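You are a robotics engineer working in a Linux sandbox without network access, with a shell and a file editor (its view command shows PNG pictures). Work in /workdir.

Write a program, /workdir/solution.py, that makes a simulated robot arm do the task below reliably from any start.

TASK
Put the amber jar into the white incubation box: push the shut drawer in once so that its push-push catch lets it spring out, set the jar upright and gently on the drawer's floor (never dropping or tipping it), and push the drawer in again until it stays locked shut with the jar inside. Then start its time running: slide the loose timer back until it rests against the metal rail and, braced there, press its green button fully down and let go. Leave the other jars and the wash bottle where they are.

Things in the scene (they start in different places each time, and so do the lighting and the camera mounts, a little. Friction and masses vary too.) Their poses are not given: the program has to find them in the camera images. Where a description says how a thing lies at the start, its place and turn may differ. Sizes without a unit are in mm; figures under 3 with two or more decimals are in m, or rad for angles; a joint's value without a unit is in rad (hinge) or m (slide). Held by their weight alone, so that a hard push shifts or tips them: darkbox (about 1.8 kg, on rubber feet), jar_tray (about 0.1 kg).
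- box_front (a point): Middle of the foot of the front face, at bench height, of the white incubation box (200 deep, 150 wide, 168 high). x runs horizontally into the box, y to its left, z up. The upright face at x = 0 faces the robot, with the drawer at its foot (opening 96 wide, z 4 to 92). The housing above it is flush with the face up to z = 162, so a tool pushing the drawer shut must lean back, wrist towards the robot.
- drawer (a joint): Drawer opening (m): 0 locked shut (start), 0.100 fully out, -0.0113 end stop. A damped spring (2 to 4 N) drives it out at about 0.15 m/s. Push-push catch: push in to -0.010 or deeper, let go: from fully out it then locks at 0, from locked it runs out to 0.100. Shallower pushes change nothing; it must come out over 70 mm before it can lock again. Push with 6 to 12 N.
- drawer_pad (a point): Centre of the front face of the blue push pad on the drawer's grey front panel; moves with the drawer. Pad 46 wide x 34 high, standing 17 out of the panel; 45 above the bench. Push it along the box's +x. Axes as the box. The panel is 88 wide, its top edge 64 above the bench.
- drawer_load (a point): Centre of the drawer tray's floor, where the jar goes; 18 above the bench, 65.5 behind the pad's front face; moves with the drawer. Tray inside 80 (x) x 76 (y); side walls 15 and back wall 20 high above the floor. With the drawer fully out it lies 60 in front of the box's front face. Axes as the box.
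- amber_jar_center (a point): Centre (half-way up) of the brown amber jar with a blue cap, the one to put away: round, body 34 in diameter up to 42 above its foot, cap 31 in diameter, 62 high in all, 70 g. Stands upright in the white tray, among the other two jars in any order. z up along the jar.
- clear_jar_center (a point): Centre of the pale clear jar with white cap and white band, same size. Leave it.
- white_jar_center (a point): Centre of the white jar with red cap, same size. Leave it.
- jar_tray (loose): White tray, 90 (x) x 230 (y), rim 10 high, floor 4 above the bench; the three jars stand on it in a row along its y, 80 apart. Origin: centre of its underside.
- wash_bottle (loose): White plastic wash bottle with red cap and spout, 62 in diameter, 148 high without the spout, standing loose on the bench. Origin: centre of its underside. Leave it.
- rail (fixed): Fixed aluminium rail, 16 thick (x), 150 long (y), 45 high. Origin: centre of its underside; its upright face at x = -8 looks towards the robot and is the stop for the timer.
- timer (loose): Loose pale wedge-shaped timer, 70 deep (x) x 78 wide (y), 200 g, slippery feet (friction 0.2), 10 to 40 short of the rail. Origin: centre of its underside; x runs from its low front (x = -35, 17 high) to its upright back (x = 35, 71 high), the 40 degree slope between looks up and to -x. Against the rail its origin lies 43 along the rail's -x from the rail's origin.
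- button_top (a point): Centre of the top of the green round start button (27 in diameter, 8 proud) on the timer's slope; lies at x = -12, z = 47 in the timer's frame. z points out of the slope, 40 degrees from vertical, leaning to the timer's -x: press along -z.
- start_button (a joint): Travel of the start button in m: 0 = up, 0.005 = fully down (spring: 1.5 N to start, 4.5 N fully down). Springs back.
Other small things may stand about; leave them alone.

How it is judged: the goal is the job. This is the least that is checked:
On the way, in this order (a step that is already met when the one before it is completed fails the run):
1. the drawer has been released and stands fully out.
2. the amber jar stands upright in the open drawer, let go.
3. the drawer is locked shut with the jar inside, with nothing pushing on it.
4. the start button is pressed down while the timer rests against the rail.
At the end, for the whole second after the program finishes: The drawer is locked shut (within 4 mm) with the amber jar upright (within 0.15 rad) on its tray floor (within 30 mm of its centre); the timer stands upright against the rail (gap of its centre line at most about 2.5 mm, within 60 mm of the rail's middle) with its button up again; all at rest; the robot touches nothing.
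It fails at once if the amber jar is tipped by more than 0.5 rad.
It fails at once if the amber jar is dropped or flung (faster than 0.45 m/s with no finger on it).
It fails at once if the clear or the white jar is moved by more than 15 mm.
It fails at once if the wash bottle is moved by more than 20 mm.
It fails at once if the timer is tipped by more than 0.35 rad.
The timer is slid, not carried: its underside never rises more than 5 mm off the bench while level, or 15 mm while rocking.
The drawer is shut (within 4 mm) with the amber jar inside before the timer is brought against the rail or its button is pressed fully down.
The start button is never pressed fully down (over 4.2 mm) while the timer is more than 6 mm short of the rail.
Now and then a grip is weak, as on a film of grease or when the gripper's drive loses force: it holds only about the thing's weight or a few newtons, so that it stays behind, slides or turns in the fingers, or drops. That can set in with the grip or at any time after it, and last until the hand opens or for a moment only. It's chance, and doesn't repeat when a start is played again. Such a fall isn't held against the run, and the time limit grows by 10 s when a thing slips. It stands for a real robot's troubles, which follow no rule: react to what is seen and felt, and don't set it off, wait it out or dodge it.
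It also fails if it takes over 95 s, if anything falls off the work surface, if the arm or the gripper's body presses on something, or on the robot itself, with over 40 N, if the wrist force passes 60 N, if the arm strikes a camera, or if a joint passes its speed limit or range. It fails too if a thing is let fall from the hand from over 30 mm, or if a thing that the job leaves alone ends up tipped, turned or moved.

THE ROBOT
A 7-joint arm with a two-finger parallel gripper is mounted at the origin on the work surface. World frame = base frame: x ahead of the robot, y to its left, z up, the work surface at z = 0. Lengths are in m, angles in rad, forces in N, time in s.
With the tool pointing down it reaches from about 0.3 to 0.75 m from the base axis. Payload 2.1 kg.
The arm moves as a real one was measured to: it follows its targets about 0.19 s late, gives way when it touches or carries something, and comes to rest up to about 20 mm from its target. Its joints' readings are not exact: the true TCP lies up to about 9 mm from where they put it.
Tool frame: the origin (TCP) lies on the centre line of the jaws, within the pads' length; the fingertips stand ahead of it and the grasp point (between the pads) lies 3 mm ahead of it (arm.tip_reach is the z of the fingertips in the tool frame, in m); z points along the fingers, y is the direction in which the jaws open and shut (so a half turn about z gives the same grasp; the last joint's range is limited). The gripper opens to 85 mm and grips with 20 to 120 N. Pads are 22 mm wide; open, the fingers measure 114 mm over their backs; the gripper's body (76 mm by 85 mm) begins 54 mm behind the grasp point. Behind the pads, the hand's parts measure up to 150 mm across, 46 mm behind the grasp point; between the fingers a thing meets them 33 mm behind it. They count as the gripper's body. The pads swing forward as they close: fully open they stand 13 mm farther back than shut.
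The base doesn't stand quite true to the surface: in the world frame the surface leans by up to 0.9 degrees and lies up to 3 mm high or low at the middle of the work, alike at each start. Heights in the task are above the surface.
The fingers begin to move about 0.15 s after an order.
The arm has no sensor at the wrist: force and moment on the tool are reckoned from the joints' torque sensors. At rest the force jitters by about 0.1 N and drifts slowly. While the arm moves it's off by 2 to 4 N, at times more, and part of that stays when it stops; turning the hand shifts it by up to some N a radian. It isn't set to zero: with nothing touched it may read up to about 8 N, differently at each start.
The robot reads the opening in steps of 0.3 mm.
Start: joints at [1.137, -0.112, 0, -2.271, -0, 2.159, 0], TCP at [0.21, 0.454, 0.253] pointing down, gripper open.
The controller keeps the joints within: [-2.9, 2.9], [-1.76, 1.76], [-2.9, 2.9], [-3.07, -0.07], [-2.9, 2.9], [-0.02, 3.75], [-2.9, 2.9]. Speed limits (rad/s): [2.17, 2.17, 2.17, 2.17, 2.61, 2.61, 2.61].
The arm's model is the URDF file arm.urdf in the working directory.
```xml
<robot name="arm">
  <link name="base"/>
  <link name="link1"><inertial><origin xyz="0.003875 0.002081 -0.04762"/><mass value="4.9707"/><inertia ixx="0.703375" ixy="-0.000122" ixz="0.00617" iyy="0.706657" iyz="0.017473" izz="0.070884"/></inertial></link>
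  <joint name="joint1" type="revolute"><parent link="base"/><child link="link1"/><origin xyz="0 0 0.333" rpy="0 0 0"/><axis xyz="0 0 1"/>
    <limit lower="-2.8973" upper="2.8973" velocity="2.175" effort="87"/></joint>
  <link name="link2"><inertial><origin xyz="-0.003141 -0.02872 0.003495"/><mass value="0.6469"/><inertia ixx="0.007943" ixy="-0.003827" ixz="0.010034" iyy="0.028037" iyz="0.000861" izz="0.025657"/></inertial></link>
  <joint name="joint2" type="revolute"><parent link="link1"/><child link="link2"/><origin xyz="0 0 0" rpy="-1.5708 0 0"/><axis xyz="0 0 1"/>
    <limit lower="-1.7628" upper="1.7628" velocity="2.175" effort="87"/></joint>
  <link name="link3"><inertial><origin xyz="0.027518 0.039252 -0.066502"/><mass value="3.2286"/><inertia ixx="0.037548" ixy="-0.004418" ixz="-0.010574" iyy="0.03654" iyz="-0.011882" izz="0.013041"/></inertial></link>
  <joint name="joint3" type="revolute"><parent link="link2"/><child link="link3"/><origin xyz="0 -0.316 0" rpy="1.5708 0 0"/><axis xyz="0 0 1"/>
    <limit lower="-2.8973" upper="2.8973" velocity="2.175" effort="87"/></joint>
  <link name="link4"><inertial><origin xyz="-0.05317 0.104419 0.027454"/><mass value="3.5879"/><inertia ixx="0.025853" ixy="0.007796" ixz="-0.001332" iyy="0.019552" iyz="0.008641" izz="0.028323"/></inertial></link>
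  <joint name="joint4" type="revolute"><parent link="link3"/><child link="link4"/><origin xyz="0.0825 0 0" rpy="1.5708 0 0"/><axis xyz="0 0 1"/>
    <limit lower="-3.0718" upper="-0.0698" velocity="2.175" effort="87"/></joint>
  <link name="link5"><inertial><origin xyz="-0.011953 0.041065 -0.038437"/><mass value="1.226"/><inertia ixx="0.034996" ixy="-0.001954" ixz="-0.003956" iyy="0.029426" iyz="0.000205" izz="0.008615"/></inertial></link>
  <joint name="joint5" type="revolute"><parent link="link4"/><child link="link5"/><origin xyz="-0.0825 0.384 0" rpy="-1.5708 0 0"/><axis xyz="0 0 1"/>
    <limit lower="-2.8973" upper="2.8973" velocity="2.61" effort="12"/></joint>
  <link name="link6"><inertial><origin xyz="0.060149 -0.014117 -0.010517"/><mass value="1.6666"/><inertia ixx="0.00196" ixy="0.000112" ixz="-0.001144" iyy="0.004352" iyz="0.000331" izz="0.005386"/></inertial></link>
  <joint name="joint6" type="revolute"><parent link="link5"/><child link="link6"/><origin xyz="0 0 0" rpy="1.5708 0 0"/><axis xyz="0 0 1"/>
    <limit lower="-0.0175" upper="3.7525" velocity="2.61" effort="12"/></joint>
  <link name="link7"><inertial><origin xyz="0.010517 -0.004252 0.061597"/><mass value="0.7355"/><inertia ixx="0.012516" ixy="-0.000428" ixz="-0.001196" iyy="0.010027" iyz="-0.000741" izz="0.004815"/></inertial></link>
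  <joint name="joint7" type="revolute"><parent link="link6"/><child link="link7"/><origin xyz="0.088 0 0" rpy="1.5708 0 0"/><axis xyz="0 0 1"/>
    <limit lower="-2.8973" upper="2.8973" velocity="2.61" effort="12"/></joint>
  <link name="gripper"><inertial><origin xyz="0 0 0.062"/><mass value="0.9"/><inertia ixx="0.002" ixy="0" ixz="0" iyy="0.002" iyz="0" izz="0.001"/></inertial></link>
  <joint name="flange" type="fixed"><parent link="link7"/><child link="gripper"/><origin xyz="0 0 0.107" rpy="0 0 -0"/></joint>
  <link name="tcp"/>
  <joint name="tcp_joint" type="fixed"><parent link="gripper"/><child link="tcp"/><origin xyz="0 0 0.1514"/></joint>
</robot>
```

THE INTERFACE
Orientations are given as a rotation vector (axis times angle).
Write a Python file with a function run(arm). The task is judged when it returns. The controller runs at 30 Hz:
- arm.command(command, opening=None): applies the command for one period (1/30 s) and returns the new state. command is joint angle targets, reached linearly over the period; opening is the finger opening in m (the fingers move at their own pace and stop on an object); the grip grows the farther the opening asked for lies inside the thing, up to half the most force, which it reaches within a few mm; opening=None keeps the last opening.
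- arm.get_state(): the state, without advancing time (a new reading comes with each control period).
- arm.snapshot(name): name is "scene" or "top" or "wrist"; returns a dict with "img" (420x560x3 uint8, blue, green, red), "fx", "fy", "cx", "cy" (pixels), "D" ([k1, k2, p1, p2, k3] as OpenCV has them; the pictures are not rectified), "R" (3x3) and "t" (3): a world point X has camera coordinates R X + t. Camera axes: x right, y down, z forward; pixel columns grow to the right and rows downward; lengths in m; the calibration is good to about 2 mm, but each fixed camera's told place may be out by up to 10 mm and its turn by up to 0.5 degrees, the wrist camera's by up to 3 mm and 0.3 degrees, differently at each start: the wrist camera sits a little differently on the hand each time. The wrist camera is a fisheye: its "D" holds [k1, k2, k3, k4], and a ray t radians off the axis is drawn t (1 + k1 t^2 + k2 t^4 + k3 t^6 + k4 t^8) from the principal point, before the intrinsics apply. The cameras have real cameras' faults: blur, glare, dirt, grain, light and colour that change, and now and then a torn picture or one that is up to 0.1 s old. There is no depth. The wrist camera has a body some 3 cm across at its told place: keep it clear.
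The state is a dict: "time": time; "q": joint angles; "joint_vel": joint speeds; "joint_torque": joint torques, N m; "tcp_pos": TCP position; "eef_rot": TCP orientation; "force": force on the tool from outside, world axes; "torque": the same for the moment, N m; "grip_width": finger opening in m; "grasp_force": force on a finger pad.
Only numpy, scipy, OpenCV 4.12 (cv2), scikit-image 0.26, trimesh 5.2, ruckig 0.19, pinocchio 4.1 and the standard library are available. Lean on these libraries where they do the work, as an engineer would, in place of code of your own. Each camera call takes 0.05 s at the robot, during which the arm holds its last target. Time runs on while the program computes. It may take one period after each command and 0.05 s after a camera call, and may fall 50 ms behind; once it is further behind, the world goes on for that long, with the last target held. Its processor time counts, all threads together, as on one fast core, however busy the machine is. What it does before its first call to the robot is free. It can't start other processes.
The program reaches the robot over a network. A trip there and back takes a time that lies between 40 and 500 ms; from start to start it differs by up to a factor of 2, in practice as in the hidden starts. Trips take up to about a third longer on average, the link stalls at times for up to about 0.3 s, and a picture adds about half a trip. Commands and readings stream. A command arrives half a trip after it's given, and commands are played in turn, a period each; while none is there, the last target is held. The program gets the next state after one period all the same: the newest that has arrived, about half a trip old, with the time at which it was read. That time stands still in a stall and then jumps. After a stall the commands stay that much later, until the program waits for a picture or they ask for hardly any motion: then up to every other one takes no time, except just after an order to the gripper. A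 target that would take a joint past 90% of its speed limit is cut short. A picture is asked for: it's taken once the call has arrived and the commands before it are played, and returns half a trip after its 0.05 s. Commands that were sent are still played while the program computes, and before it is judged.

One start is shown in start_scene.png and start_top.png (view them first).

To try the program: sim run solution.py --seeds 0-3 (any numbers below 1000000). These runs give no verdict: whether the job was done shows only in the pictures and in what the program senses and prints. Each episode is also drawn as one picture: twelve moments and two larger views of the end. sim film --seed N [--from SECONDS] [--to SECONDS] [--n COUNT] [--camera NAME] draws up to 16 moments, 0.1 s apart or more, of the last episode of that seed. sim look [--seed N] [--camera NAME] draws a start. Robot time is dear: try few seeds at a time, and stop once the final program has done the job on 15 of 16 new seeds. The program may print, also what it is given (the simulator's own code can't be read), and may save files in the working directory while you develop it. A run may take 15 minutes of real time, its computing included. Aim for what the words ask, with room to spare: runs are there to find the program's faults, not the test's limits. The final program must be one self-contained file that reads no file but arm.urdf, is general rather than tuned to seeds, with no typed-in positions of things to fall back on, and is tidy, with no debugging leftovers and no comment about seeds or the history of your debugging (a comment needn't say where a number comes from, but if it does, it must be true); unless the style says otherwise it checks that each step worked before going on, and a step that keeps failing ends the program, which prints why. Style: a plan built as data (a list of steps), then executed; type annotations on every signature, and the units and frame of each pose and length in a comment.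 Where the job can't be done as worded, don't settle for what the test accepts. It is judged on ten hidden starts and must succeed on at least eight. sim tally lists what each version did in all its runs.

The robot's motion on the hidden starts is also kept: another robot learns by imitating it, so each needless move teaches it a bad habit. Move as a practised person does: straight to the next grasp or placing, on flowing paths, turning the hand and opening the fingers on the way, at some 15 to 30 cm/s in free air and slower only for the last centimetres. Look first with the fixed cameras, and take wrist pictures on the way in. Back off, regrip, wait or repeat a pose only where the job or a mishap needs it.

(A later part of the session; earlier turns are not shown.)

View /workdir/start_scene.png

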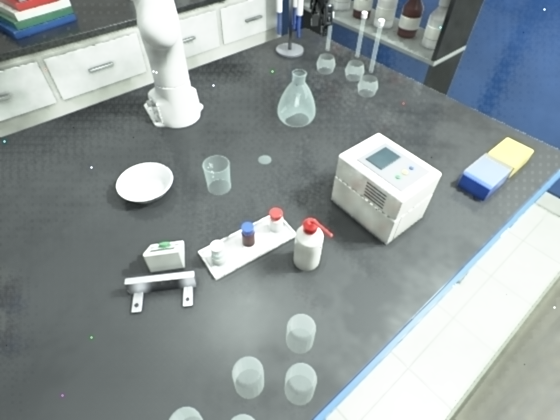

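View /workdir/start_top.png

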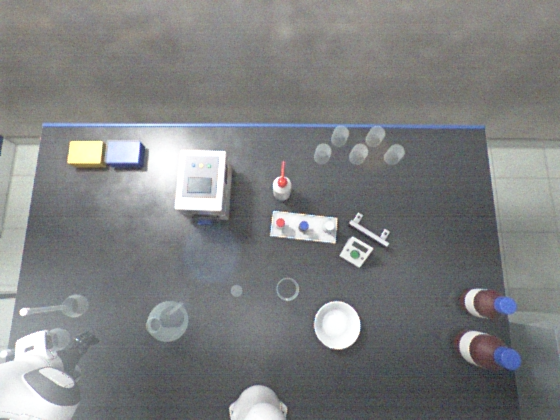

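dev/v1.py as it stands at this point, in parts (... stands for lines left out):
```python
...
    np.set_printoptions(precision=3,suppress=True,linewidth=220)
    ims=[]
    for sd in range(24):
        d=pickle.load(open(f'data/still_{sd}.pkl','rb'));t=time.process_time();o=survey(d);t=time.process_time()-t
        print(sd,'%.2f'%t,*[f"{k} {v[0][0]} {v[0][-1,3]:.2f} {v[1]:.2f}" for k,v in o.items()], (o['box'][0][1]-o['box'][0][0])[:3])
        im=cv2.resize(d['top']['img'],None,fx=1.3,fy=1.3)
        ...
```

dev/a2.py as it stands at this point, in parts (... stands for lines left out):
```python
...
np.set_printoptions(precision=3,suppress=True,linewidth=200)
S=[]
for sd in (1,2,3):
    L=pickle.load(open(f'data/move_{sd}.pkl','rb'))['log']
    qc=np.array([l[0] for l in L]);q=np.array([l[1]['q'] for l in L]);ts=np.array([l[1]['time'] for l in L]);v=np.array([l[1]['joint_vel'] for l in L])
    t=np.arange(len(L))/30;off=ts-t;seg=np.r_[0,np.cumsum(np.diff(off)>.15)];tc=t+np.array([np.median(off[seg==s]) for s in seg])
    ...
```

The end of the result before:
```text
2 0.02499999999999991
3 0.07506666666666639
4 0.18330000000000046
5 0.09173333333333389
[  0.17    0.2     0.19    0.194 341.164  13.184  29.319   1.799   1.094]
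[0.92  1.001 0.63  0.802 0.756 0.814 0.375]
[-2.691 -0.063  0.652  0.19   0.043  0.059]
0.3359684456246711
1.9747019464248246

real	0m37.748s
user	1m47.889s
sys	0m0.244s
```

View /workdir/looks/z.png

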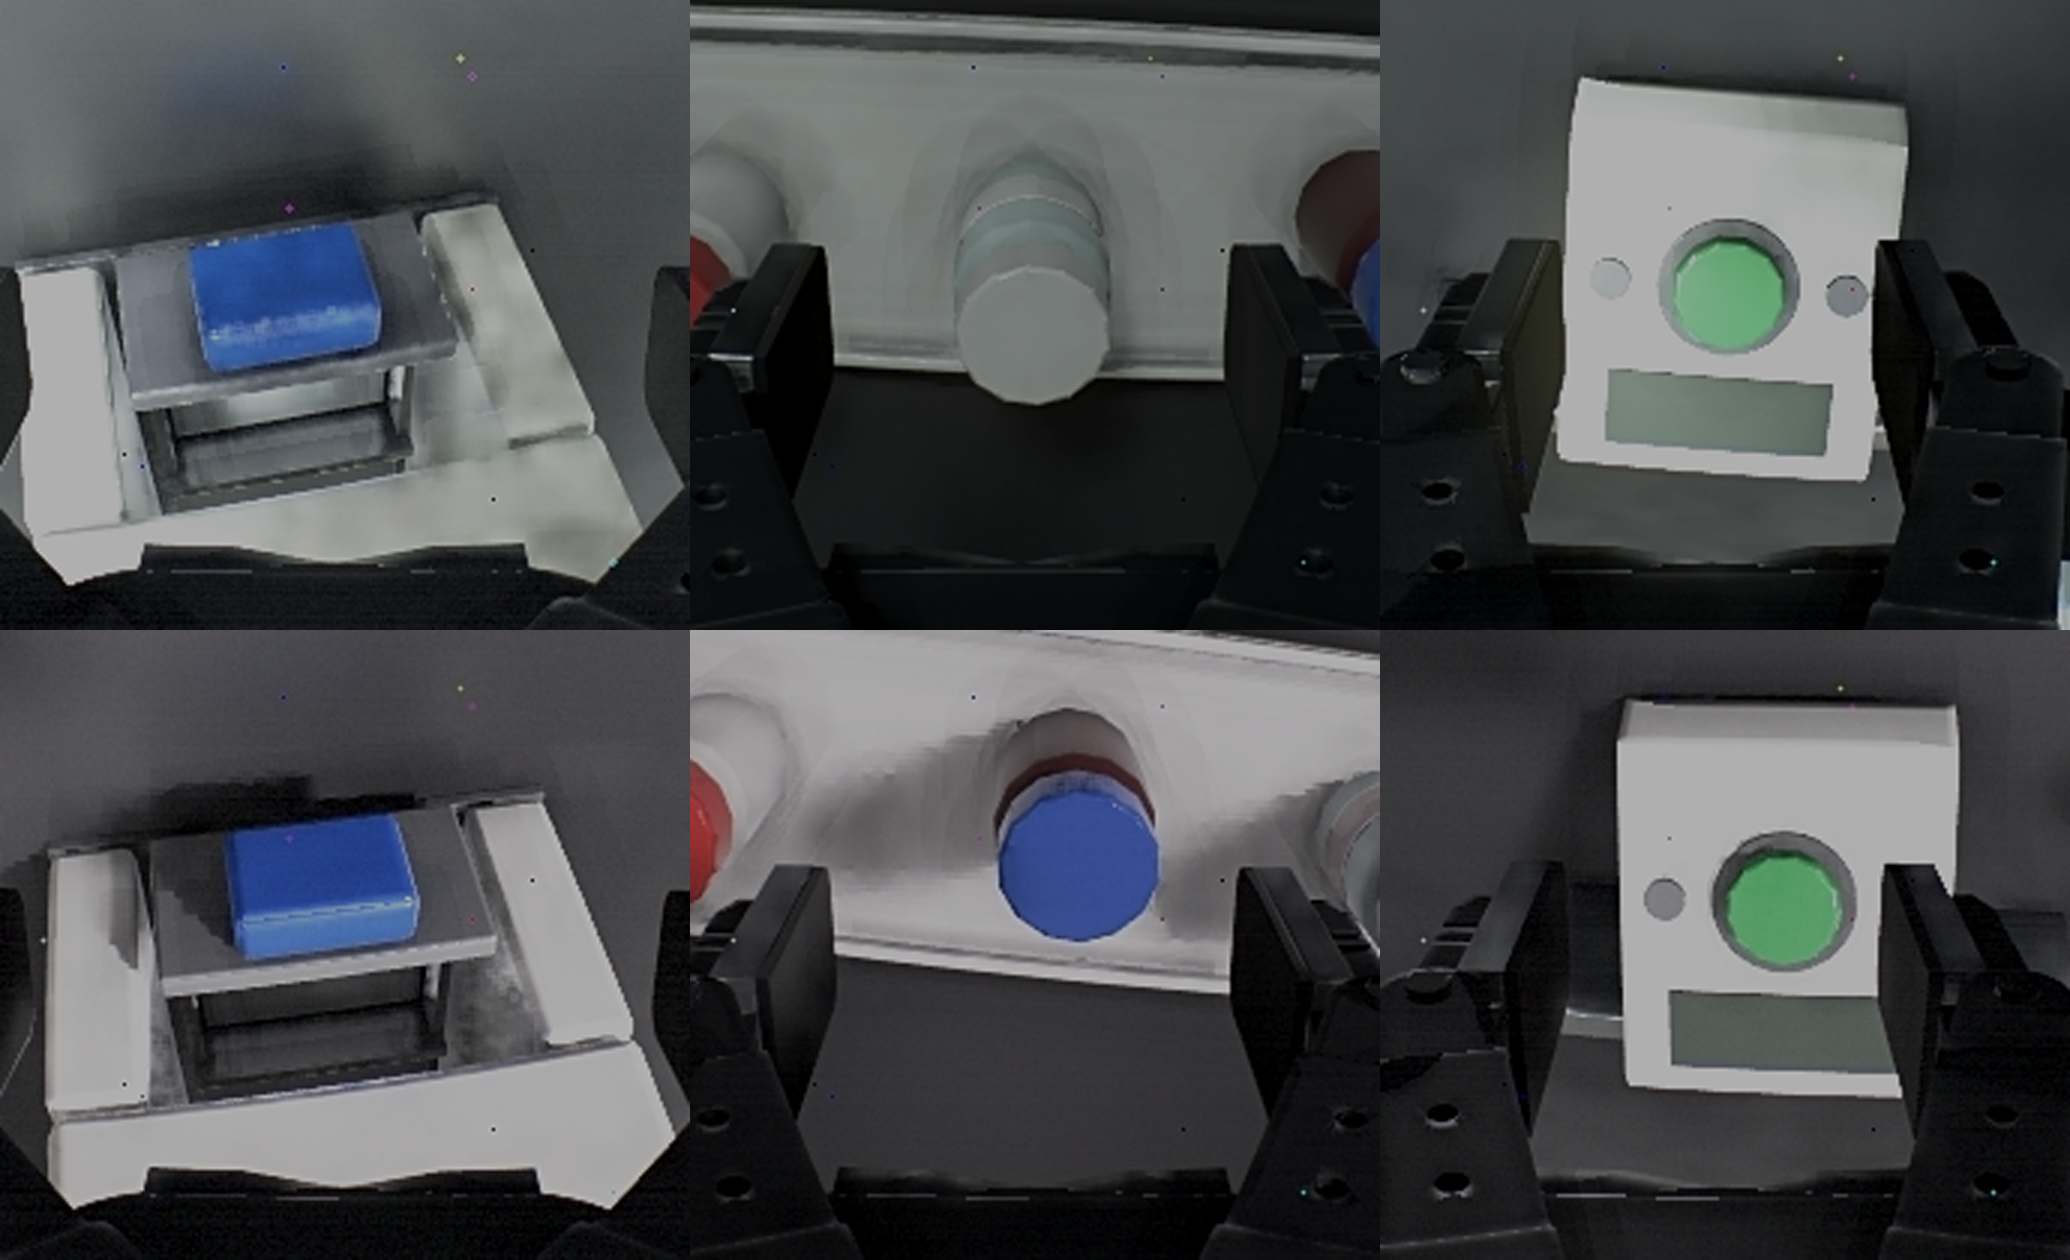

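```bash
cd /workdir; cat > solution.py <<'E'
"""Put the amber jar into the incubation box, then start the timer.

Units are m, rad, N and s throughout; picture coordinates are in pixels.
  Pose:     (x, y, z, yaw) of a thing's own frame in the world frame.
  HandPose: (x, y, z, lean, yaw) of the TCP in the world frame. The arm stays in one upright
            plane (joints 3 and 5 at zero). lean tilts the tool in that plane, wrist towards
            the robot; yaw is the heading that the tool's x would have without the lean.
"""

from dataclasses import dataclass, field
from functools import cached_property
from itertools import product
from typing import Any, Callable, NamedTuple, Sequence

import cv2
import numpy as np
import pinocchio as pin
from numpy.typing import ArrayLike
from scipy.interpolate import BPoly, make_interp_spline
from scipy.ndimage import convolve1d
from scipy.optimize import least_squares

cv2.setNumThreads(1)

Array = np.ndarray
Pose = np.ndarray
HandPose = np.ndarray


class StepFailed(Exception):
    """A step's check did not hold; the message says why."""


# ---------------------------------------------------------------- geometry

def turn(yaw: float) -> Array:
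    """Rotation matrix about the vertical."""
    return pin.rpy.rpyToMatrix(0.0, 0.0, yaw)


def to_world(pose: Pose, points: ArrayLike) -> Array:
    return np.asarray(points) @ turn(pose[3]).T + pose[:3]


def to_local(pose: Pose, points: ArrayLike) -> Array:
    return (np.asarray(points) - pose[:3]) @ turn(pose[3])


def shifted(pose: Pose, offset: ArrayLike) -> Pose:
    """The pose moved by an offset in its own frame."""
    return np.r_[to_world(pose, offset), pose[3]]


def moved(pose: HandPose, offset: ArrayLike) -> HandPose:
    """The hand pose moved by an offset in the world frame."""
    return pose + np.r_[offset, 0.0, 0.0]


def raised(pose: HandPose, height: float) -> HandPose:
    return moved(pose, (0.0, 0.0, height))


def block(xs: Sequence[float], ys: Sequence[float], zs: Sequence[float]) -> Array:
    """Corners of a box, or of a rectangle if one axis has a single value."""
    return np.array(list(product(xs, ys, zs)))


def drum(radius: float, zs: Sequence[float]) -> Array:
    """Points round the rims of a cylinder about z."""
    angles = np.linspace(0.0, 2 * np.pi, 24, endpoint=False)
    return np.array([(radius * np.cos(a), radius * np.sin(a), z) for z in zs for a in angles])


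# ---------------------------------------------------------------- the things

# Box frame, m.
DRAWER_OUT, DRAWER_STOP = 0.100, -0.0113        # drawer openings
PAD_FACE = np.array([-0.0255, 0.0, 0.045])      # with the drawer locked
LOAD_POINT = np.array([-0.063, 0.0, 0.018])     # the jar's foot, with the drawer out
# Tray frame, m: the feet of the three jars.
JAR_SLOTS = block([0.0], [-0.08, 0.0, 0.08], [0.004])
JAR_RADIUS, BOTTLE_RADIUS = 0.017, 0.031        # m
# Timer frame, m. The slope's axes are: up the slope, left, out of the slope.
SLOPE_AXES = pin.rpy.rpyToMatrix(0.0, -np.radians(40), 0.0)
BUTTON_TOP = np.array([-0.012, 0.0, 0.047])
BUTTON_PROUD, BUTTON_TRAVEL = 0.008, 0.005
# Rail frame, m: x of the timer's origin when it rests against the rail.
TIMER_HOME = -0.043


def on_slope(points: ArrayLike) -> Array:
    """Timer-frame places of points given in the slope's axes from the button's foot."""
    return (np.asarray(points) - (0.0, 0.0, BUTTON_PROUD)) @ SLOPE_AXES.T + BUTTON_TOP


LIGHT, BLUE, GREEN, RED = range(4)
CHANNELS = np.array([(0.3, 0.4, 0.3), (1, 0, -1), (-0.5, 1, -0.5), (-0.5, -0.5, 1)])  # from BGR


class Patch(NamedTuple):
    """A convex part of a thing, whose outline shows in one colour channel."""
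    corners: Array      # m, in the thing's frame
    channel: int = LIGHT
    sign: int = 1       # +1 if the channel is higher inside the outline, -1 if lower


Shape = Sequence[Patch]

BOX_LID = (Patch(block([0.0, 0.2], [-0.075, 0.075], [0.166])),
           Patch(block([0.043, 0.18], [-0.054, 0.054], [0.168]), sign=-1),
           Patch(block([0.058, 0.108], [-0.036, 0.036], [0.168]), sign=-1))
BOX_FRONT = (Patch(block([0.0, 0.2], [-0.0745, 0.0745], [0.005, 0.162])),
             Patch(block([0.0], [-0.049, 0.049], [0.005, 0.092]), sign=-1))
PAD = block([-0.025, -0.0085], [-0.0225, 0.0225], [0.029, 0.062])
TRAY = (Patch(block([-0.045, 0.045], [-0.115, 0.115], [0.007])),)
JAR = (Patch(drum(0.0153, [0.048, 0.062]), BLUE),
       Patch(np.vstack([drum(0.0168, [0.0, 0.042]), drum(0.0153, [0.062])]), sign=-1))
RAIL = (Patch(block([-0.008, 0.008], [-0.075, 0.075], [0.045])),
        Patch(block([0.008, 0.048], [0.044, 0.064], [0.004])),
        Patch(block([0.008, 0.048], [-0.064, -0.044], [0.004])))
TIMER_SLOPE = np.vstack([block([-0.035], [-0.039, 0.039], [0.017]),
                         block([0.029, 0.035], [-0.039, 0.039], [0.071])])
TIMER = (Patch(np.vstack([TIMER_SLOPE, block([-0.035, 0.035], [-0.039, 0.039], [0.002])])),
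         Patch(on_slope(block([0.021, 0.040], [-0.028, 0.028], [0.001])), sign=-1),
         Patch(on_slope(drum(0.0133, [0.003, BUTTON_PROUD])), GREEN))


# ---------------------------------------------------------------- vision

class Outline(NamedTuple):
    """Samples along a shape's edges."""
    points: Array       # m, in the thing's frame
    normals: Array      # unit vectors in the view, towards the channel's higher side
    channels: Array


def outline(shape: Shape, view: Callable[[Array], Array], spacing: float) -> Outline:
    """Sample each patch's silhouette, as the view maps it to 2-D, about `spacing` m apart."""
    rows = []
    for corners, channel, sign in shape:
        flat = view(corners)
        hull = cv2.convexHull(flat.astype(np.float32), returnPoints=False).ravel()
        for a, b in zip(hull, np.roll(hull, -1)):
            du, dv = sign * (flat[b] - flat[a]) / np.linalg.norm(flat[b] - flat[a])
            count = max(1, round(np.linalg.norm(corners[b] - corners[a]) / spacing))
            for share in (np.arange(count) + 0.5) / count:
                rows.append((*(corners[a] + share * (corners[b] - corners[a])), -dv, du, channel))
    table = np.array(rows)
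    return Outline(table[:, :3], table[:, 3:5], table[:, 5].astype(int))


def edge_field(image: Array) -> tuple[Array, Array]:
    """Gradient along columns and rows, of length near 1 on an edge and near 0 in grain."""
    across, down = (cv2.Sobel(image, -1, *order, scale=0.125) for order in ((1, 0), (0, 1)))
    square = across ** 2 + down ** 2
    grain = np.sqrt(np.median(square[::6, ::6], axis=(0, 1)))
    size = np.sqrt(square + (3 * grain + 4) ** 2)
    return across / size, down / size


class Picture:
    """A snapshot with the lens distortion taken out, split into the colour channels."""

    def __init__(self, shot: dict[str, Any]) -> None:
        matrix = np.array([(shot["fx"], 0, shot["cx"]), (0, shot["fy"], shot["cy"]), (0, 0, 1)])
        lens = cv2.fisheye if len(shot["D"]) == 4 else cv2
        self.size = shot["img"].shape[1::-1]
        maps = lens.initUndistortRectifyMap(matrix, shot["D"], np.eye(3), matrix, self.size,
                                            cv2.CV_32FC1)
        image = cv2.remap(shot["img"], *maps, cv2.INTER_LINEAR, borderMode=cv2.BORDER_REPLICATE)
        self.image = cv2.GaussianBlur(cv2.transform(np.float32(image), CHANNELS), (0, 0), 0.7)
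        self.projection = matrix @ np.c_[shot["R"], shot["t"]]
        self.clear = np.ones(self.size[::-1], np.uint8)     # 0 where the hand is in the way

    def pixels(self, points: Array) -> Array:
        """Where points in the world frame are drawn."""
        rays = points @ self.projection[:, :3].T + self.projection[:, 3]
        return rays[..., :2] / np.maximum(rays[..., 2:], 0.01)

    def cells(self, pixels: Array) -> tuple[Array, Array]:
        """Nearest rows and columns within the picture."""
        columns, rows = (np.clip(pixels[..., k] + 0.5, 0, self.size[k] - 1).astype(int)
                         for k in (0, 1))
        return rows, columns

    def hide(self, corners: Array) -> None:
        """Leave out what lies behind a convex body, given in the world frame."""
        cv2.fillConvexPoly(self.clear, cv2.convexHull(np.int32(self.pixels(corners))), 0)

    def contrast(self, points: Array, channel: int) -> Array:
        """How far the channel rises above its surroundings close to points in the world frame."""
        plane = self.image[..., channel]
        spots = cv2.blur(plane, (5, 5)) - cv2.blur(plane, (31, 31))
        return cv2.dilate(spots, np.ones((5, 5)))[self.cells(self.pixels(points))]

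    @cached_property
    def edges(self) -> Array:
        across, down = edge_field(cv2.GaussianBlur(self.image, (0, 0), 1.3))
        return np.stack([across, down], axis=-1) * self.clear[..., None, None]

    def outline(self, shape: Shape, pose: Pose) -> Outline:
        return outline(shape, lambda points: self.pixels(to_world(pose, points)), 0.007)

    def search(self, shape: Shape, guess: Pose, reach: Sequence[float]) -> Pose:
        """The best pose on a grid within `reach` (x, y, z, yaw) of the guess."""
        axes = [step * np.arange(-round(far / step), round(far / step) + 1)
                for far, step in zip(reach, (0.0025, 0.0025, 0.005, 0.07))]
        offsets = block(*axes[:3])
        found = []
        for yaw in axes[3]:
            pose = guess + (0.0, 0.0, 0.0, yaw)
            points, normals, channels = (column[::2] for column in self.outline(shape, pose))
            rows, columns = self.cells(self.pixels(to_world(pose, points) + offsets[:, None]))
            scores = np.einsum("mnk,nk->m", self.edges[rows, columns, channels], normals)
            found.append((scores.max() / len(points), pose + np.r_[offsets[scores.argmax()], 0]))
        return max(found, key=lambda item: item[0])[1]

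    def nearest_edges(self, pixels: Array, edges: Outline, span: float) -> tuple[Array, Array]:
        """The strongest edge within `span` pixels along each normal, and whether there is one."""
        steps = np.arange(-span - 1, span + 1.1, 0.25)
        lines = np.float32(pixels[:, None] + steps[:, None] * edges.normals[:, None])
        index = np.arange(len(pixels))
        profiles = cv2.remap(self.image, lines, None, cv2.INTER_CUBIC)[index, :, edges.channels]
        rises = profiles[:, 8:] - profiles[:, :-8]
        best = rises.argmax(axis=1)
        distinct = (rises[index, best] > 9) & (best > 0) & (best < rises.shape[1] - 1)
        return lines[index, best + 4], distinct

    def fit(self, shape: Shape, guess: Pose, reach: Sequence[float]) -> tuple[Pose, float]:
        """The shape's pose near the guess, and the share of its visible outline that matches."""
        pose = self.search(shape, guess, reach)
        doubt = np.maximum(np.array(reach) / 3, (0.002, 0.002, 0.0003, 0.01))
        for span in (5.0, 3.0, 2.5):
            edges = self.outline(shape, pose)
            pixels = self.pixels(to_world(pose, edges.points))
            visible = self.clear[self.cells(pixels)] > 0
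            visible &= np.all((pixels > 7) & (pixels < np.array(self.size) - 8), axis=1)
            targets, distinct = self.nearest_edges(pixels, edges, span)

            def misses(trial: Pose) -> Array:
                gaps = (self.pixels(to_world(trial, edges.points)) - targets) * edges.normals
                return gaps.sum(axis=1)[visible & distinct]

            pose = least_squares(lambda trial: np.r_[np.arctan(misses(trial)),
                                                     (trial - guess) / doubt],
                                 pose, method="lm", ftol=1e-3).x
        return pose, np.sum(np.abs(misses(pose)) < 1.3) / max(visible.sum(), 20)


class PlanView:
    """A fixed camera's picture, redrawn from above on level planes over the arm's reach."""

    CELL = 0.004                                                    # m
    XS, YS = np.arange(0.3, 0.9, CELL), np.arange(-0.6, 0.6, CELL)  # m, world frame
    BORDER = 60                                                     # cells

    def __init__(self, picture: Picture) -> None:
        self.picture = picture
        self.fields: dict[float, Array] = {}

    def plane(self, height: float, channel: int) -> Array:
        """One channel at a height in the world frame; columns run along x, rows along y."""
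        cell_to_world = [(self.CELL, 0, self.XS[0]), (0, self.CELL, self.YS[0]),
                         (0, 0, height), (0, 0, 1)]
        return cv2.warpPerspective(
            self.picture.image[..., channel], self.picture.projection @ cell_to_world,
            (len(self.XS), len(self.YS)), flags=cv2.INTER_LINEAR | cv2.WARP_INVERSE_MAP,
            borderMode=cv2.BORDER_REPLICATE)

    def edges(self, point: Array) -> Array:
        """The edge field at `point` (world axes) from every cell."""
        height = round(point[2], 2)
        if height not in self.fields:
            border = (self.BORDER, self.BORDER)
            self.fields[height] = np.pad(edge_field(self.plane(height, LIGHT)),
                                         ((0, 0), border, border))
        column, row = (self.BORDER + round(value / self.CELL) for value in point[:2])
        return self.fields[height][:, row:row + len(self.YS), column:column + len(self.XS)]

    def scores(self, shape: Shape, yaws: Array) -> Array:
        """How well the shape's edges match, from -1 to 1, for each yaw and cell."""
        points, normals, _ = outline(shape, lambda corners: corners[:, :2], 0.024)
        scores = np.zeros((len(yaws), len(self.YS), len(self.XS)), np.float32)
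        for score, yaw in zip(scores, yaws):
            for point, normal in zip(points @ turn(yaw).T, normals @ turn(yaw)[:2, :2].T):
                for gradient, weight in zip(self.edges(point), normal):
                    cv2.scaleAdd(gradient, weight / len(points), score, score)
        return scores


def agreed_peak(scores: Sequence[Array], yaws: Array) -> tuple[list[Pose], float]:
    """Each view's best pose at the place where all views score well, and their mean score."""
    slack = 5       # cells by which a camera's calibration may shift a thing
    kernel = np.ones((2 * slack + 1,) * 2)
    total = sum(np.array([cv2.dilate(layer, kernel) for layer in score]) for score in scores)
    centre = np.array(np.unravel_index(total.argmax(), total.shape))
    low, high = np.maximum(centre - (1, slack, slack), 0), centre + (2, slack + 1, slack + 1)
    poses = []
    for score in scores:
        window = score[tuple(map(slice, low, high))]
        layer, row, column = low + np.unravel_index(window.argmax(), window.shape)
        poses.append(np.array([PlanView.XS[column], PlanView.YS[row], 0.0, yaws[layer]]))
    return poses, total.max() / len(scores)


def find(name: str, shape: Shape, views: Sequence[PlanView], yaws: Array) -> list[Pose]:
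    """The pose of a thing on the bench as each fixed camera sees it."""
    poses, score = agreed_peak([view.scores(shape, yaws) for view in views], yaws)
    if score < 0.5:
        raise StepFailed(f"the fixed cameras do not show the {name}")
    return poses


# ---------------------------------------------------------------- motion

PERIOD = 1 / 30                             # s
FAST, STEADY, SLOW = 0.27, 0.16, 0.04       # m/s: free air, close to things, into contact
TURN_RATE, FORCE_RATE = 1.2, 25.0           # rad/s, N/s
SMOOTHING = np.hanning(17) / 8              # rounds corners and changes of speed over 0.5 s
NO_FORCE = np.zeros(3)

# The arm follows its targets like springs and dampers at the joints and at the flange.
JOINT_SPRING = np.diag([40.0, 30.0, 50.0, 25.0, 35.0, 25.0, 10.0])      # N m/rad
JOINT_DAMPER = np.diag([4.4, 6.6, 5.5, 5.5, 3.3, 2.2, 1.1])             # N m s/rad
FLANGE_SPRING = np.diag([345.0] * 3 + [13.0] * 3)                       # N/m, N m/rad
FLANGE_DAMPER = np.diag([29.0] * 3 + [1.8] * 3)                         # N s/m, N m s/rad
JOINT_FRICTION = np.array([0.9, 0.98, 0.62, 0.78, 0.74, 0.8, 0.37])     # N m
JOINT_BIAS = np.array([0.0, 0.06, 0.0, -0.65, 0.0, -0.19, 0.0])         # N m
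HAND_SAG = 2.7                                                          # N, down at the flange
TCP_STIFFNESS = 430.0                                                   # N/m, roughly


class Leg(NamedTuple):
    """One stretch of a move: a Bezier curve on from where the last one ended."""
    poses: Sequence[HandPose]       # control points; the last is the end
    speed: float                    # m/s
    force: Array = NO_FORCE         # N, world axes: what the tool exerts by the end
    opening: float | None = None    # m, ordered as the leg begins


def bezier(points: ArrayLike, count: int) -> Array:
    return BPoly(np.asarray(points)[:, None], [0, 1])(np.linspace(0, 1, count))


class Hand:
    """Moves the gripper along smooth paths, making up for the arm's give and friction."""

    def __init__(self, arm: Any) -> None:
        self.model = pin.buildModelFromUrdf("arm.urdf")
        self.data = self.model.createData()
        self.tcp, self.flange = self.model.getFrameId("tcp"), self.model.getFrameId("gripper")
        self.arm = arm
        self.state = arm.get_state()
        self.target = self.q = q = np.array(self.state["q"])
        self.pose: HandPose = np.r_[self.state["tcp_pos"], q[5] - q[1] + q[3], q[0] - q[6]]
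        self.force = NO_FORCE                       # N, world axes, meant to be exerted
        self.force_zero = self.state["force"]       # N, world axes, read in free air
        self.sliding = np.zeros(7)                  # the way each joint last moved, -1 to 1
        self.opening: float | None = None

    def jacobian(self, q: Array, frame: int) -> Array:
        return pin.computeFrameJacobian(self.model, self.data, q, frame, pin.LOCAL_WORLD_ALIGNED)

    def joints(self, pose: HandPose) -> Array:
        """Joint angles for a hand pose close to the present one."""
        q = self.q.copy()
        q[0] = np.arctan2(pose[1], pose[0])
        q[[2, 4, 5, 6]] = 0.0, 0.0, q[1] - q[3] + pose[3], q[0] - pose[4]
        same_lean = np.array([(0, 1, 0, 0, 0, 1, 0), (0, 0, 0, 1, 0, -1, 0)]).T
        for _ in range(3):
            pin.framesForwardKinematics(self.model, self.data, q)
            miss = pose[:3] - self.data.oMf[self.tcp].translation
            q += same_lean @ np.linalg.lstsq(self.jacobian(q, self.tcp)[:3] @ same_lean, miss)[0]
        return q

    def step(self, pose: HandPose, next_pose: HandPose, force: Array) -> None:
        """Send the target that takes the arm through `pose` while it exerts `force`."""
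        q, after = self.joints(pose), self.joints(next_pose)
        speed = (after - self.q) / (2 * PERIOD)
        acceleration = (after - 2 * q + self.q) / PERIOD ** 2
        self.sliding = np.clip(self.sliding + np.clip((after - q) / 0.001, -0.6, 0.6), -1, 1)
        flange = self.jacobian(q, self.flange)
        torque = (pin.rnea(self.model, self.data, q, speed, acceleration)
                  - pin.computeGeneralizedGravity(self.model, self.data, q)
                  + (JOINT_DAMPER + flange.T @ FLANGE_DAMPER @ flange) @ speed
                  + JOINT_FRICTION * self.sliding + JOINT_BIAS + HAND_SAG * flange[2]
                  + self.jacobian(q, self.tcp)[:3].T @ force)
        target = q + np.linalg.solve(JOINT_SPRING + flange.T @ FLANGE_SPRING @ flange, torque)
        self.target = np.clip(target, self.model.lowerPositionLimit + 0.02,
                              self.model.upperPositionLimit - 0.02)
        self.q, self.pose, self.force = q, pose, force
        self.hold(1)

    def hold(self, periods: int) -> None:
        for _ in range(periods):
            self.state = self.arm.command(self.target, self.opening)

    def move(self, *legs: Leg, alarm: Callable[[], bool] | None = None) -> bool:
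        """Flow through the legs; if the alarm goes off, brake on the path and return False."""
        rows, orders = np.r_[self.pose, self.force][None], {}
        half = len(SMOOTHING) // 2
        for leg in legs:
            if leg.opening is not None:
                orders[0 if len(rows) == 1 else len(rows) + half] = leg.opening
            curve = np.c_[bezier([rows[-1, :5], *leg.poses], 40),
                          np.linspace(rows[-1, 5:], leg.force, 40)]
            parts = np.split(np.diff(curve, axis=0), [3, 5], axis=1)
            spans = [np.linalg.norm(part, axis=1) / rate + 1e-6
                     for part, rate in zip(parts, (leg.speed, TURN_RATE, FORCE_RATE))]
            times = np.r_[0, np.cumsum(np.max(spans, axis=0))]
            ticks = np.linspace(0, times[-1], int(times[-1] / PERIOD) + 2)[1:]
            rows = np.vstack([rows, make_interp_spline(times, curve, k=1)(ticks)])
        rows = np.pad(rows, ((half - 2, half), (0, 0)), "edge")
        path = convolve1d(rows, SMOOTHING, axis=0, mode="nearest")
        index, end, calm, free = 0, len(rows) - 1, True, []
        while index < end:
            if calm and alarm is not None and alarm():
                calm, orders, end = False, {}, min(end, index + 2 * half)
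                rows[index + half:] = rows[min(index + half, end)]
                path = convolve1d(rows, SMOOTHING, axis=0, mode="nearest")
            self.opening = orders.get(index, self.opening)
            self.step(path[index, :5], path[index + 1, :5], path[index, 5:])
            if not self.force.any():
                free.append(self.state["force"])
            index += 1
        if len(free) >= 15:
            self.force_zero = np.median(free[-15:], axis=0)
        return calm

    def wait_still(self, reading: str, tolerance: float, least: int) -> None:
        """Hold for `least` periods, and on until a reading of the state has stopped changing."""
        fresh: dict[float, Any] = {}
        for period in range(1, 60):
            self.hold(1)
            fresh[self.state["time"]] = self.state[reading]
            latest = list(fresh.values())[-4:]
            if len(fresh) >= least and np.ptp(latest, axis=0).max() < tolerance:
                return

    def grip(self, opening: float) -> None:
        """Order an opening and wait for the fingers to stop."""
        self.opening = opening
        self.wait_still("grip_width", 0.0005, least=13)

    def felt(self, direction: Array) -> float:
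        """Force (N) exerted along a world direction: the mean of sensed force and the arm's give."""
        sensed = self.force_zero - self.state["force"]
        sprung = self.force + TCP_STIFFNESS * (self.pose[:3] - self.state["tcp_pos"])
        return float(direction @ (sensed + sprung)) / 2

    def bear(self, least: float, reach: float) -> bool:
        """Go on along the present force, at most `reach` m, until `least` N of it is felt."""
        force = np.linalg.norm(self.force)
        direction = self.force / force
        while True:
            self.wait_still("tcp_pos", 0.0006, least=6)
            felt = self.felt(direction)
            if felt >= least or reach <= 0:
                return felt >= least
            further = min((force - felt) / TCP_STIFFNESS, 0.008)
            reach -= further
            self.move(Leg([moved(self.pose, further * direction)], SLOW, self.force))

    def touching(self, point: Array, direction: Array, lean: float) -> HandPose:
        """The pose with the shut fingertips' front edge on `point`, square to `direction` (world)."""
        edge = np.array([0.011, 0.0, -self.arm.tip_reach])      # m from the TCP, tool upright
        tcp = point
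        for _ in range(2):
            bearing = np.arctan2(tcp[1], tcp[0])
            leaning = pin.rpy.rpyToMatrix(0.0, -lean, bearing)
            ahead, left, _ = direction @ leaning
            spin = np.arctan2(left, ahead)
            tcp = point - leaning @ turn(spin) @ edge
        return np.r_[tcp, lean, bearing + spin]

    def look(self, camera: str) -> Picture:
        """Take a picture; in a wrist picture the gripper's own parts are masked."""
        shot = self.arm.snapshot(camera)
        self.state = self.arm.get_state()
        picture = Picture(shot)
        if camera == "wrist":
            jaw = self.state["grip_width"] / 2 - 0.003
            parts = (block([-0.014, 0.014], [jaw, jaw + 0.02], [-0.025, 0.022]),   # m, tool frame
                     np.vstack([block([-0.016, 0.016], [jaw, 0.075], [-0.02]),
                                block([-0.016, 0.016], [0.008, 0.075], [-0.07])]),
                     block([-0.016, 0.016], [-0.075, 0.075], [-0.08, -0.052]))
            axes = pin.exp3(self.state["eef_rot"])
            for part, side in product(parts, (1, -1)):
                picture.hide(part * (1, side, 1) @ axes.T + self.state["tcp_pos"])
        return picture


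# ---------------------------------------------------------------- the job

LEAN = 0.42                     # rad, for pushing the drawer and the timer
GRIP_HEIGHT = 0.044             # m, TCP above the jar's foot
HOVER = 0.075                   # m, TCP above the grasp while the jar is sighted
ROUND_JAR, ON_JAR, ASTRIDE_BUTTON, SHUT, WIDE = 0.06, 0.02, 0.048, 0.0, 0.085   # m, openings
CLEARANCE = 0.016               # m, wanted between the hand and what it passes
DRAWER_FORCE, BUTTON_FORCE = 9.0, 8.5       # N
UP = np.array([0.0, 0.0, 1.0])
FIXED_CAMERAS = ("top", "scene")
WRIST_REACH = (0.03, 0.03, 0.015, 0.0)      # m, rad: how far off a fixed camera's pose may be


@dataclass
class Job:
    """What is known so far. Poses and points are in the world frame."""
    hand: Hand
    box: Pose = field(init=False)
    box_seen_by: dict[str, Pose] = field(init=False)    # by each fixed camera's own calibration
    jar: Pose = field(init=False)                       # origin at its foot
    other_jars: Array = field(init=False)
    bottle: Array = field(init=False)
    timer: Pose = field(init=False)
    rail: Pose = field(init=False)
    drawer_out: bool = False


def room(job: Job, pose: HandPose) -> float:
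    """Level distance (m) from the upright hand to the box and the wash bottle."""
    knuckles = block([-0.018, 0.018], [-0.075, -0.055, 0.055, 0.075], [0.0])    # m, tool frame
    camera = drum(0.02, [0.0]) - (0.065, 0.0, 0.0)
    hand = to_world(pose[[0, 1, 2, 4]], np.vstack([knuckles, drum(0.042, [0.0]), camera]))
    beyond_box = np.abs(to_local(job.box, hand)[:, :2] - (0.1, 0.0)) - (0.1, 0.075)
    to_bottle = np.linalg.norm((hand - job.bottle)[:, :2], axis=1) - BOTTLE_RADIUS
    return min(beyond_box.max(axis=1).min(), to_bottle.min())


def grasp_pose(job: Job, liked_yaw: float) -> HandPose:
    """The upright grasp on the jar with room all round that is nearest to the liked yaw."""
    fingers = block([-0.012, 0.0, 0.012], [-0.048, 0.048], [0.0])   # m, tool frame: their backs

    def merit(pose: HandPose) -> float:
        backs = to_world(pose[[0, 1, 2, 4]], fingers)
        to_jars = np.linalg.norm((backs[:, None] - job.other_jars)[..., :2], axis=2) - JAR_RADIUS
        return min(room(job, pose), to_jars.min(), CLEARANCE) - 0.005 * abs(pose[4] - liked_yaw)

    return max((np.r_[job.jar[:3] + GRIP_HEIGHT * UP, 0.0, liked_yaw + extra]
                for extra in np.linspace(-1.5, 1.5, 21)), key=merit)


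def detour(job: Job, start: HandPose, end: HandPose) -> HandPose:
    """The middle control point that bends a path just enough to pass the box and the bottle."""
    options = []
    for bend in np.arange(0.0, 0.25, 0.04):
        middle = moved((start + end) / 2, -bend * turn(job.box[3])[:, 0])
        least = min(room(job, pose) for pose in bezier([start, start, middle, end, end], 13)[2:-2])
        if least >= CLEARANCE:
            return middle
        options.append((least - 0.02 * bend, middle))
    return max(options, key=lambda option: option[0])[1]


def at_pad(job: Job, opening: float, lift: float = 0.0, lean: float = LEAN) -> HandPose:
    """The fingertips where the pad is at a drawer opening, or `lift` m above."""
    point = to_world(job.box, PAD_FACE + (-opening, 0.0, lift))
    return job.hand.touching(point, turn(job.box[3])[:, 0], lean)


def into_slope(timer: Pose) -> Array:
    """The direction, in the world frame, in which the button is pressed."""
    return -turn(timer[3]) @ SLOPE_AXES[:, 2]


def over_timer(job: Job) -> HandPose:
    """Where the wrist camera has the whole timer in view."""
    return job.hand.touching(to_world(job.timer, (-0.04, 0.0, 0.115)), into_slope(job.rail), LEAN)


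def check_drawer(job: Job, out: bool) -> None:
    """Check in the fixed cameras that the blue pad is at the wanted end of its travel."""
    ends = PAD.mean(axis=0) + [(-DRAWER_OUT, 0.0, 0.008), (0.0, 0.0, 0.008)]
    for camera in FIXED_CAMERAS:
        at_out, at_shut = job.hand.look(camera).contrast(to_world(job.box_seen_by[camera], ends),
                                                         BLUE)
        wanted, other = (at_out, at_shut) if out else (at_shut, at_out)
        if wanted > max(18.0, 2 * other):
            job.drawer_out = out
            return
    raise StepFailed(f"the drawer is not seen to be {'out' if out else 'shut'}")


def survey(job: Job) -> None:
    """Find everything, to a centimetre or so, with the fixed cameras."""
    pictures = [job.hand.look(camera) for camera in FIXED_CAMERAS]
    views = [PlanView(picture) for picture in pictures]
    boxes = find("box", BOX_LID, views, np.arange(-0.6, 0.81, 0.05))
    trays = find("tray", TRAY, views, np.arange(-0.7, 0.71, 0.05))
    rails = find("rail", RAIL, views, np.arange(-1.2, 0.61, 0.06))
    job.box, job.box_seen_by = np.mean(boxes, axis=0), dict(zip(FIXED_CAMERAS, boxes))

    slots = [to_world(tray, JAR_SLOTS) for tray in trays]
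    blue = sum(picture.contrast(feet + 0.057 * UP, BLUE) for picture, feet in zip(pictures, slots))
    *others, amber = np.argsort(blue)
    if blue[amber] < blue[others[-1]] + 15:
        raise StepFailed("no jar in the tray shows a blue cap")
    feet = np.mean(slots, axis=0)
    job.jar, job.other_jars = np.r_[feet[amber], 0.0], feet[others]

    red_caps = [cv2.blur(view.plane(0.138, RED), (7, 7))[None] for view in views]
    bottles, _ = agreed_peak([caps / caps.max() for caps in red_caps], np.zeros(1))
    job.bottle = np.mean(bottles, axis=0)[:3]

    # The gap between timer and rail is measured in one picture, so its calibration cancels.
    top = pictures[0]
    rail, _ = top.fit(RAIL, rails[0], (0.005, 0.005, 0.0, 0.07))
    timer, match = top.fit(TIMER, shifted(rail, (TIMER_HOME - 0.025, 0.0, 0.0)),
                           (0.045, 0.045, 0.0, 0.35))
    if match < 0.3:
        raise StepFailed("the top camera does not show the timer")
    correction = np.r_[(rails[1] - rails[0])[:3] / 2, 0.0]
    job.rail, job.timer = rail + correction, timer + correction


def sight_box(job: Job) -> None:
    """Go in front of the box and measure it, and the drawer's state, with the wrist camera."""
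    hand = job.hand
    view = at_pad(job, 0.058, lift=0.105)
    on_the_way = (hand.pose + 2 * view) / 3
    on_the_way[2] = max(hand.pose[2], view[2])
    hand.move(Leg([on_the_way, view], FAST, opening=WIDE))
    hand.hold(2)
    picture = hand.look("wrist")
    ends = to_world(job.box, PAD.mean(axis=0) + block([-DRAWER_OUT, 0.0], [0.0], [0.0]))
    at_out, at_shut = cv2.blur(picture.image[..., BLUE], (41, 41))[
        picture.cells(picture.pixels(ends))]
    job.drawer_out = at_out > at_shut
    pad = Patch(PAD - (DRAWER_OUT * job.drawer_out, 0.0, 0.0), BLUE)
    box, match = picture.fit((*BOX_FRONT, pad, pad), job.box, WRIST_REACH)
    if match < 0.4:
        raise StepFailed("the wrist camera does not show the box's front")
    job.box = box


def push_to_stop(job: Job, *approach: Leg) -> None:
    """After the approach, push the drawer gently to its end stop."""
    inward = turn(job.box[3])[:, 0]
    stop = at_pad(job, DRAWER_STOP)
    job.hand.move(*approach, Leg([stop], SLOW, 5.0 * inward),
                  Leg([stop], SLOW, DRAWER_FORCE * inward))
    if not job.hand.bear(least=7.0, reach=0.015):
        raise StepFailed("the drawer's end stop is not felt")


def release_drawer(job: Job) -> None:
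    """Push the drawer in, and let it run out while the hand goes on to the jar."""
    hover = raised(grasp_pose(job, job.box[3]), HOVER)
    if job.drawer_out:
        job.hand.move(Leg([detour(job, job.hand.pose, hover), hover], FAST, opening=ROUND_JAR))
        return
    clear = at_pad(job, 0.065, lift=0.04, lean=0.33)
    away = Leg([at_pad(job, 0.085, lift=0.075, lean=0.25), raised(detour(job, clear, hover), 0.03),
                hover], FAST, opening=ROUND_JAR)
    push_to_stop(job, Leg([at_pad(job, 0.05), at_pad(job, 0.008)], STEADY, opening=SHUT),
                 Leg([at_pad(job, 0.0)], SLOW))
    job.hand.move(Leg([at_pad(job, 0.01)], STEADY), Leg([at_pad(job, 0.045), clear], FAST), away)
    check_drawer(job, out=True)


def sight_jar(job: Job) -> None:
    """Measure the upright jar with the wrist camera, trying each blue spot as its cap."""
    picture = job.hand.look("wrist")
    blue = cv2.blur(picture.image[..., BLUE], (7, 7))
    _, _, stats, centres = cv2.connectedComponentsWithStats(np.uint8(blue > np.median(blue) + 25))
    cap_plane = picture.projection @ [(1, 0, 0), (0, 1, 0), (0, 0, job.jar[2] + 0.058), (0, 0, 1)]
    spots = centres[1:][stats[1:, cv2.CC_STAT_AREA] > 300]
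    places = [cv2.perspectiveTransform(spot[None, None], np.linalg.inv(cap_plane)).ravel()
              for spot in spots]
    for place in sorted(places, key=lambda xy: np.linalg.norm(xy - job.jar[:2]))[:3]:
        jar, match = picture.fit(JAR, np.r_[place, job.jar[2:]], (0.012, 0.012, 0.015, 0.0))
        if match >= 0.55:
            job.jar = jar
            return
    raise StepFailed("the wrist camera does not show the amber jar standing upright")


def jar_lost(hand: Hand) -> bool:
    return hand.state["grip_width"] < 0.028


def grip_jar(job: Job) -> None:
    hand = job.hand
    grasp = grasp_pose(job, hand.pose[4])
    hand.move(Leg([raised(grasp, 0.065), raised(grasp, 0.045)], STEADY, opening=ROUND_JAR),
              Leg([grasp], STEADY))
    hand.grip(ON_JAR)
    if abs(hand.state["grip_width"] - 2 * JAR_RADIUS) > 0.004:
        raise StepFailed("the fingers did not close on the jar")


def carry_jar(job: Job) -> None:
    """Lift the jar over its neighbours and lower it until the drawer's floor bears it."""
    hand = job.hand
    down = np.r_[to_world(job.box, LOAD_POINT) + GRIP_HEIGHT * UP, 0.0, job.box[3]]
    start, end = raised(hand.pose, 0.065), raised(down, 0.05)
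    arch = [raised(pose, 0.03) for pose in (start, detour(job, start, end), end)]
    if not hand.move(Leg([start], STEADY), Leg([*arch, end], FAST),
                     Leg([raised(down, 0.012)], STEADY), Leg([down], SLOW),
                     Leg([raised(down, -0.002)], SLOW / 5, -3.0 * UP),
                     alarm=lambda: jar_lost(hand)):
        raise StepFailed("the jar slipped from the fingers")
    if not hand.bear(least=1.6, reach=0.015):
        raise StepFailed("the drawer's floor is not felt under the jar")


def let_jar_go(job: Job) -> None:
    hand = job.hand
    job.jar = shifted(job.box, LOAD_POINT)
    hand.move(Leg([hand.pose], SLOW, opening=ROUND_JAR))
    jar, match = hand.look("wrist").fit(JAR, job.jar, (0.012, 0.012, 0.005, 0.0))
    if match < 0.45:
        raise StepFailed("the jar is not seen standing in the drawer")
    job.jar = jar


def lock_drawer(job: Job) -> None:
    """Push the drawer home, and let it settle on its catch on the way to the timer."""
    hand, view = job.hand, over_timer(job)
    if not job.drawer_out:
        hand.move(Leg([view], FAST, opening=ASTRIDE_BUTTON))
        return
    inward = turn(job.box[3])[:, 0]
    over_jar = raised(hand.pose, max(0.0, job.box[2] + 0.108 - hand.pose[2]))
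    over_pad = at_pad(job, DRAWER_OUT - 0.02, lift=0.055, lean=0.15)
    push_to_stop(
        job, Leg([over_jar], STEADY), Leg([raised(over_jar, 0.015), over_pad], STEADY, opening=SHUT),
        Leg([at_pad(job, DRAWER_OUT + 0.025, lift=0.05, lean=0.2),
             at_pad(job, DRAWER_OUT + 0.03, lean=0.28), at_pad(job, DRAWER_OUT + 0.009, lean=0.28)],
            STEADY),
        Leg([at_pad(job, DRAWER_OUT, lean=0.28)], SLOW),
        Leg([at_pad(job, DRAWER_OUT - 0.006, lean=0.28)], SLOW, 3.0 * inward),
        Leg([at_pad(job, 0.003)], 0.13, 6.0 * inward))
    hand.move(Leg([at_pad(job, 0.003)], SLOW),
              Leg([at_pad(job, 0.03), at_pad(job, 0.05, lift=0.045)], FAST),
              Leg([at_pad(job, 0.075, lift=0.1), raised(view, 0.02), view], FAST,
                  opening=ASTRIDE_BUTTON))
    check_drawer(job, out=False)


def sight_timer(job: Job) -> None:
    """Measure the timer with the wrist camera; the rail keeps its place relative to it."""
    timer, match = job.hand.look("wrist").fit(TIMER, job.timer, WRIST_REACH)
    if match < 0.5:
        raise StepFailed("the wrist camera does not show the timer")
    job.rail = job.rail + np.r_[(timer - job.timer)[:3], 0.0]
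    job.timer = timer


def slide_timer(job: Job) -> None:
    """Push the slope with a fingertip on each side of the button, which also squares the timer."""
    hand = job.hand
    spot = on_slope((-0.018, 0.0, -0.002))      # m, timer frame; parted fingers are 2 mm shorter
    along, press = turn(job.rail[3])[:, 0], into_slope(job.rail)
    first = to_world(job.timer, spot)
    side = np.clip(to_local(job.rail, first)[1], -0.035, 0.035)
    home = shifted(job.rail, (TIMER_HOME, side, 0.0))
    start, end = (hand.touching(point, press, LEAN) for point in (first, to_world(home, spot)))
    hand.move(Leg([moved(start, 0.01 * UP - 0.03 * along), moved(start, -0.012 * along)], STEADY,
                  opening=ASTRIDE_BUTTON),
              Leg([start], SLOW), Leg([end], 0.05), Leg([end], SLOW, 3.5 * press + 2.0 * along))
    if not hand.bear(least=3.0, reach=0.012):
        raise StepFailed("the rail is not felt behind the timer")
    timer, match = hand.look("wrist").fit(TIMER, home, (0.012, 0.012, 0.005, 0.14))
    gap = TIMER_HOME - to_local(job.rail, timer[:3])[0]
    if match < 0.4 or gap > 0.005 or abs(timer[3] - job.rail[3]) > 0.07:
        raise StepFailed("the timer is not seen resting against the rail")
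    job.timer = timer


def press_button(job: Job) -> None:
    hand, press = job.hand, into_slope(job.timer)
    # The fingertips' edge goes just above the button's middle, so that their face lies over it.
    top = hand.touching(to_world(job.timer, on_slope((0.003, 0.0, BUTTON_PROUD))), press, LEAN)
    bottom = moved(top, BUTTON_TRAVEL * press)
    hand.move(Leg([moved(hand.pose, -0.012 * press)], STEADY),
              Leg([moved(hand.pose, -0.026 * press), moved(top, -0.022 * press),
                   moved(top, -0.008 * press)], 0.08, opening=SHUT),
              Leg([top], SLOW), Leg([bottom], SLOW, BUTTON_FORCE * press))
    if not hand.bear(least=6.5, reach=0.01):
        raise StepFailed("the button is not felt to reach its stop")


def back_off(job: Job) -> None:
    """Draw the fingers back along their own length, clear of what they touch."""
    hand = job.hand
    fingers = pin.exp3(hand.state["eef_rot"])[:, 2]
    hand.move(Leg([moved(hand.pose, -0.012 * fingers)], STEADY),
              Leg([moved(hand.pose, -0.07 * fingers)], STEADY))


def stay(job: Job) -> None:
    """Nothing has to be undone before another try."""


class Step(NamedTuple):
    name: str
    act: Callable[[Job], None]              # raises StepFailed if its check does not hold
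    recover: Callable[[Job], None] = stay   # makes ready for another try
    back: int = 0                           # how many steps earlier that try begins


PLAN = [
    Step("find the things", survey),
    Step("sight the box", sight_box),
    Step("release the drawer", release_drawer, back=1),
    Step("sight the jar", sight_jar),
    Step("grip the jar", grip_jar),
    Step("carry the jar into the drawer", carry_jar),
    Step("let the jar go", let_jar_go),
    Step("lock the drawer", lock_drawer, sight_box),
    Step("sight the timer", sight_timer),
    Step("slide the timer to the rail", slide_timer),
    Step("press the start button", press_button),
    Step("let the button go", back_off),
]
TRIES = 1


def run(arm: Any) -> None:
    job = Job(Hand(arm))
    failures = [0] * len(PLAN)
    index = 0
    while index < len(PLAN):
        step = PLAN[index]
        try:
            step.act(job)
            index += 1
        except StepFailed as why:
            failures[index] += 1
            print(f"Could not {step.name} (try {failures[index]}): {why}.")
            if failures[index] == TRIES:
                print("Giving up.")
                return
            step.recover(job)
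            index -= step.back
    print("Done: the jar is locked in the box and the timer is started.")
E
cat > dev/vis.py <<'E'
import sys;sys.path.insert(0,'/workdir')
from solution import *
import pickle,time
np.set_printoptions(precision=4,suppress=True,linewidth=200)
class Fake:
    tip_reach=.022
    def __init__(s,shots,state): s.shots=shots;s.st=state
    def snapshot(s,n): return s.shots[n]
    def get_state(s): return s.st
def rgb(p): return np.uint8(np.clip(p.image@np.linalg.pinv(CHANNELS).T,0,255))
def draw(p,shape,pose,txt='',k=2,half=120):
    im=rgb(p);im[p.clear==0]=im[p.clear==0]//2+np.uint8([40,0,40])
    uv=p.pixels(to_world(pose,p.outline(shape,pose).points));vis=p.clear[p.cells(uv)]>0
    c=np.clip(np.median(uv[vis],axis=0) if vis.any() else uv.mean(0),half,np.array(p.size)-half).astype(int)-half
    im=cv2.resize(im[c[1]:c[1]+2*half,c[0]:c[0]+2*half],None,fx=k,fy=k)
    for u in uv[vis]: cv2.circle(im,tuple(np.int32(np.round((u-c+.5)*k-.5))),1,(0,0,255),-1)
    cv2.putText(im,txt,(3,14),0,.5,(0,255,255));return im
def sheet(ims,n,fn):
    ims=list(ims)+[ims[0]*0]*(-len(ims)%n);cv2.imwrite(fn,np.vstack([np.hstack(ims[i:i+n]) for i in range(0,len(ims),n)]))
if __name__=="__main__":
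    st=pickle.load(open('data/move_4.pkl','rb'))['log'][0][1];ims=[]
    for sd in range(24):
        d=pickle.load(open(f'data/still_{sd}.pkl','rb'));j=Job(Hand(Fake(d,st)));t=time.process_time();survey(j);t=time.process_time()-t
        g=grasp_pose(j,j.box[3]);down=np.r_[to_world(j.box,LOAD_POINT),0,j.box[3]];m=detour(j,g,down)
        print(sd,'%.2f'%t,j.jar[:2],j.bottle[:2],to_local(j.rail,j.timer[:3])[:2],'%.3f %.3f'%(j.timer[3]-j.rail[3],j.rail[3]),'yaw %.2f room %.3f bend %.2f %.3f'%(g[4]-j.box[3],room(j,g),np.linalg.norm(m-(g+down)/2),min(room(j,p) for p in bezier([g,g,m,down,down],30))))
    for sd in range(1,7):
        d=pickle.load(open(f'data/move_{sd}.pkl','rb'));j=Job(Hand(Fake(d,st)));survey(j)
        for tag,_,s,state in d['pics']:
            if len(s['D'])!=4 or (sd<4 and tag[:3]!='jar') or tag in('push','open'): continue
            p=Hand(Fake({'wrist':s},state)).look('wrist');pad=Patch(PAD,BLUE)
            sh,g={'box':((*BOX_FRONT,pad,pad),j.box),'jar':(JAR,j.jar),'tim':(TIMER,j.timer)}[tag[:3]]
            t=time.process_time();pose,m=p.fit(sh,g,WRIST_REACH);print(sd,tag,pose,pose-g,'%.2f %.3fs'%(m,time.process_time()-t))
            if tag[-1]!='0': ims.append(draw(p,sh,pose,f'{sd} {tag} {m:.2f}'))
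    sheet(ims,4,'looks/m.png')
E
python3 dev/vis.py
```

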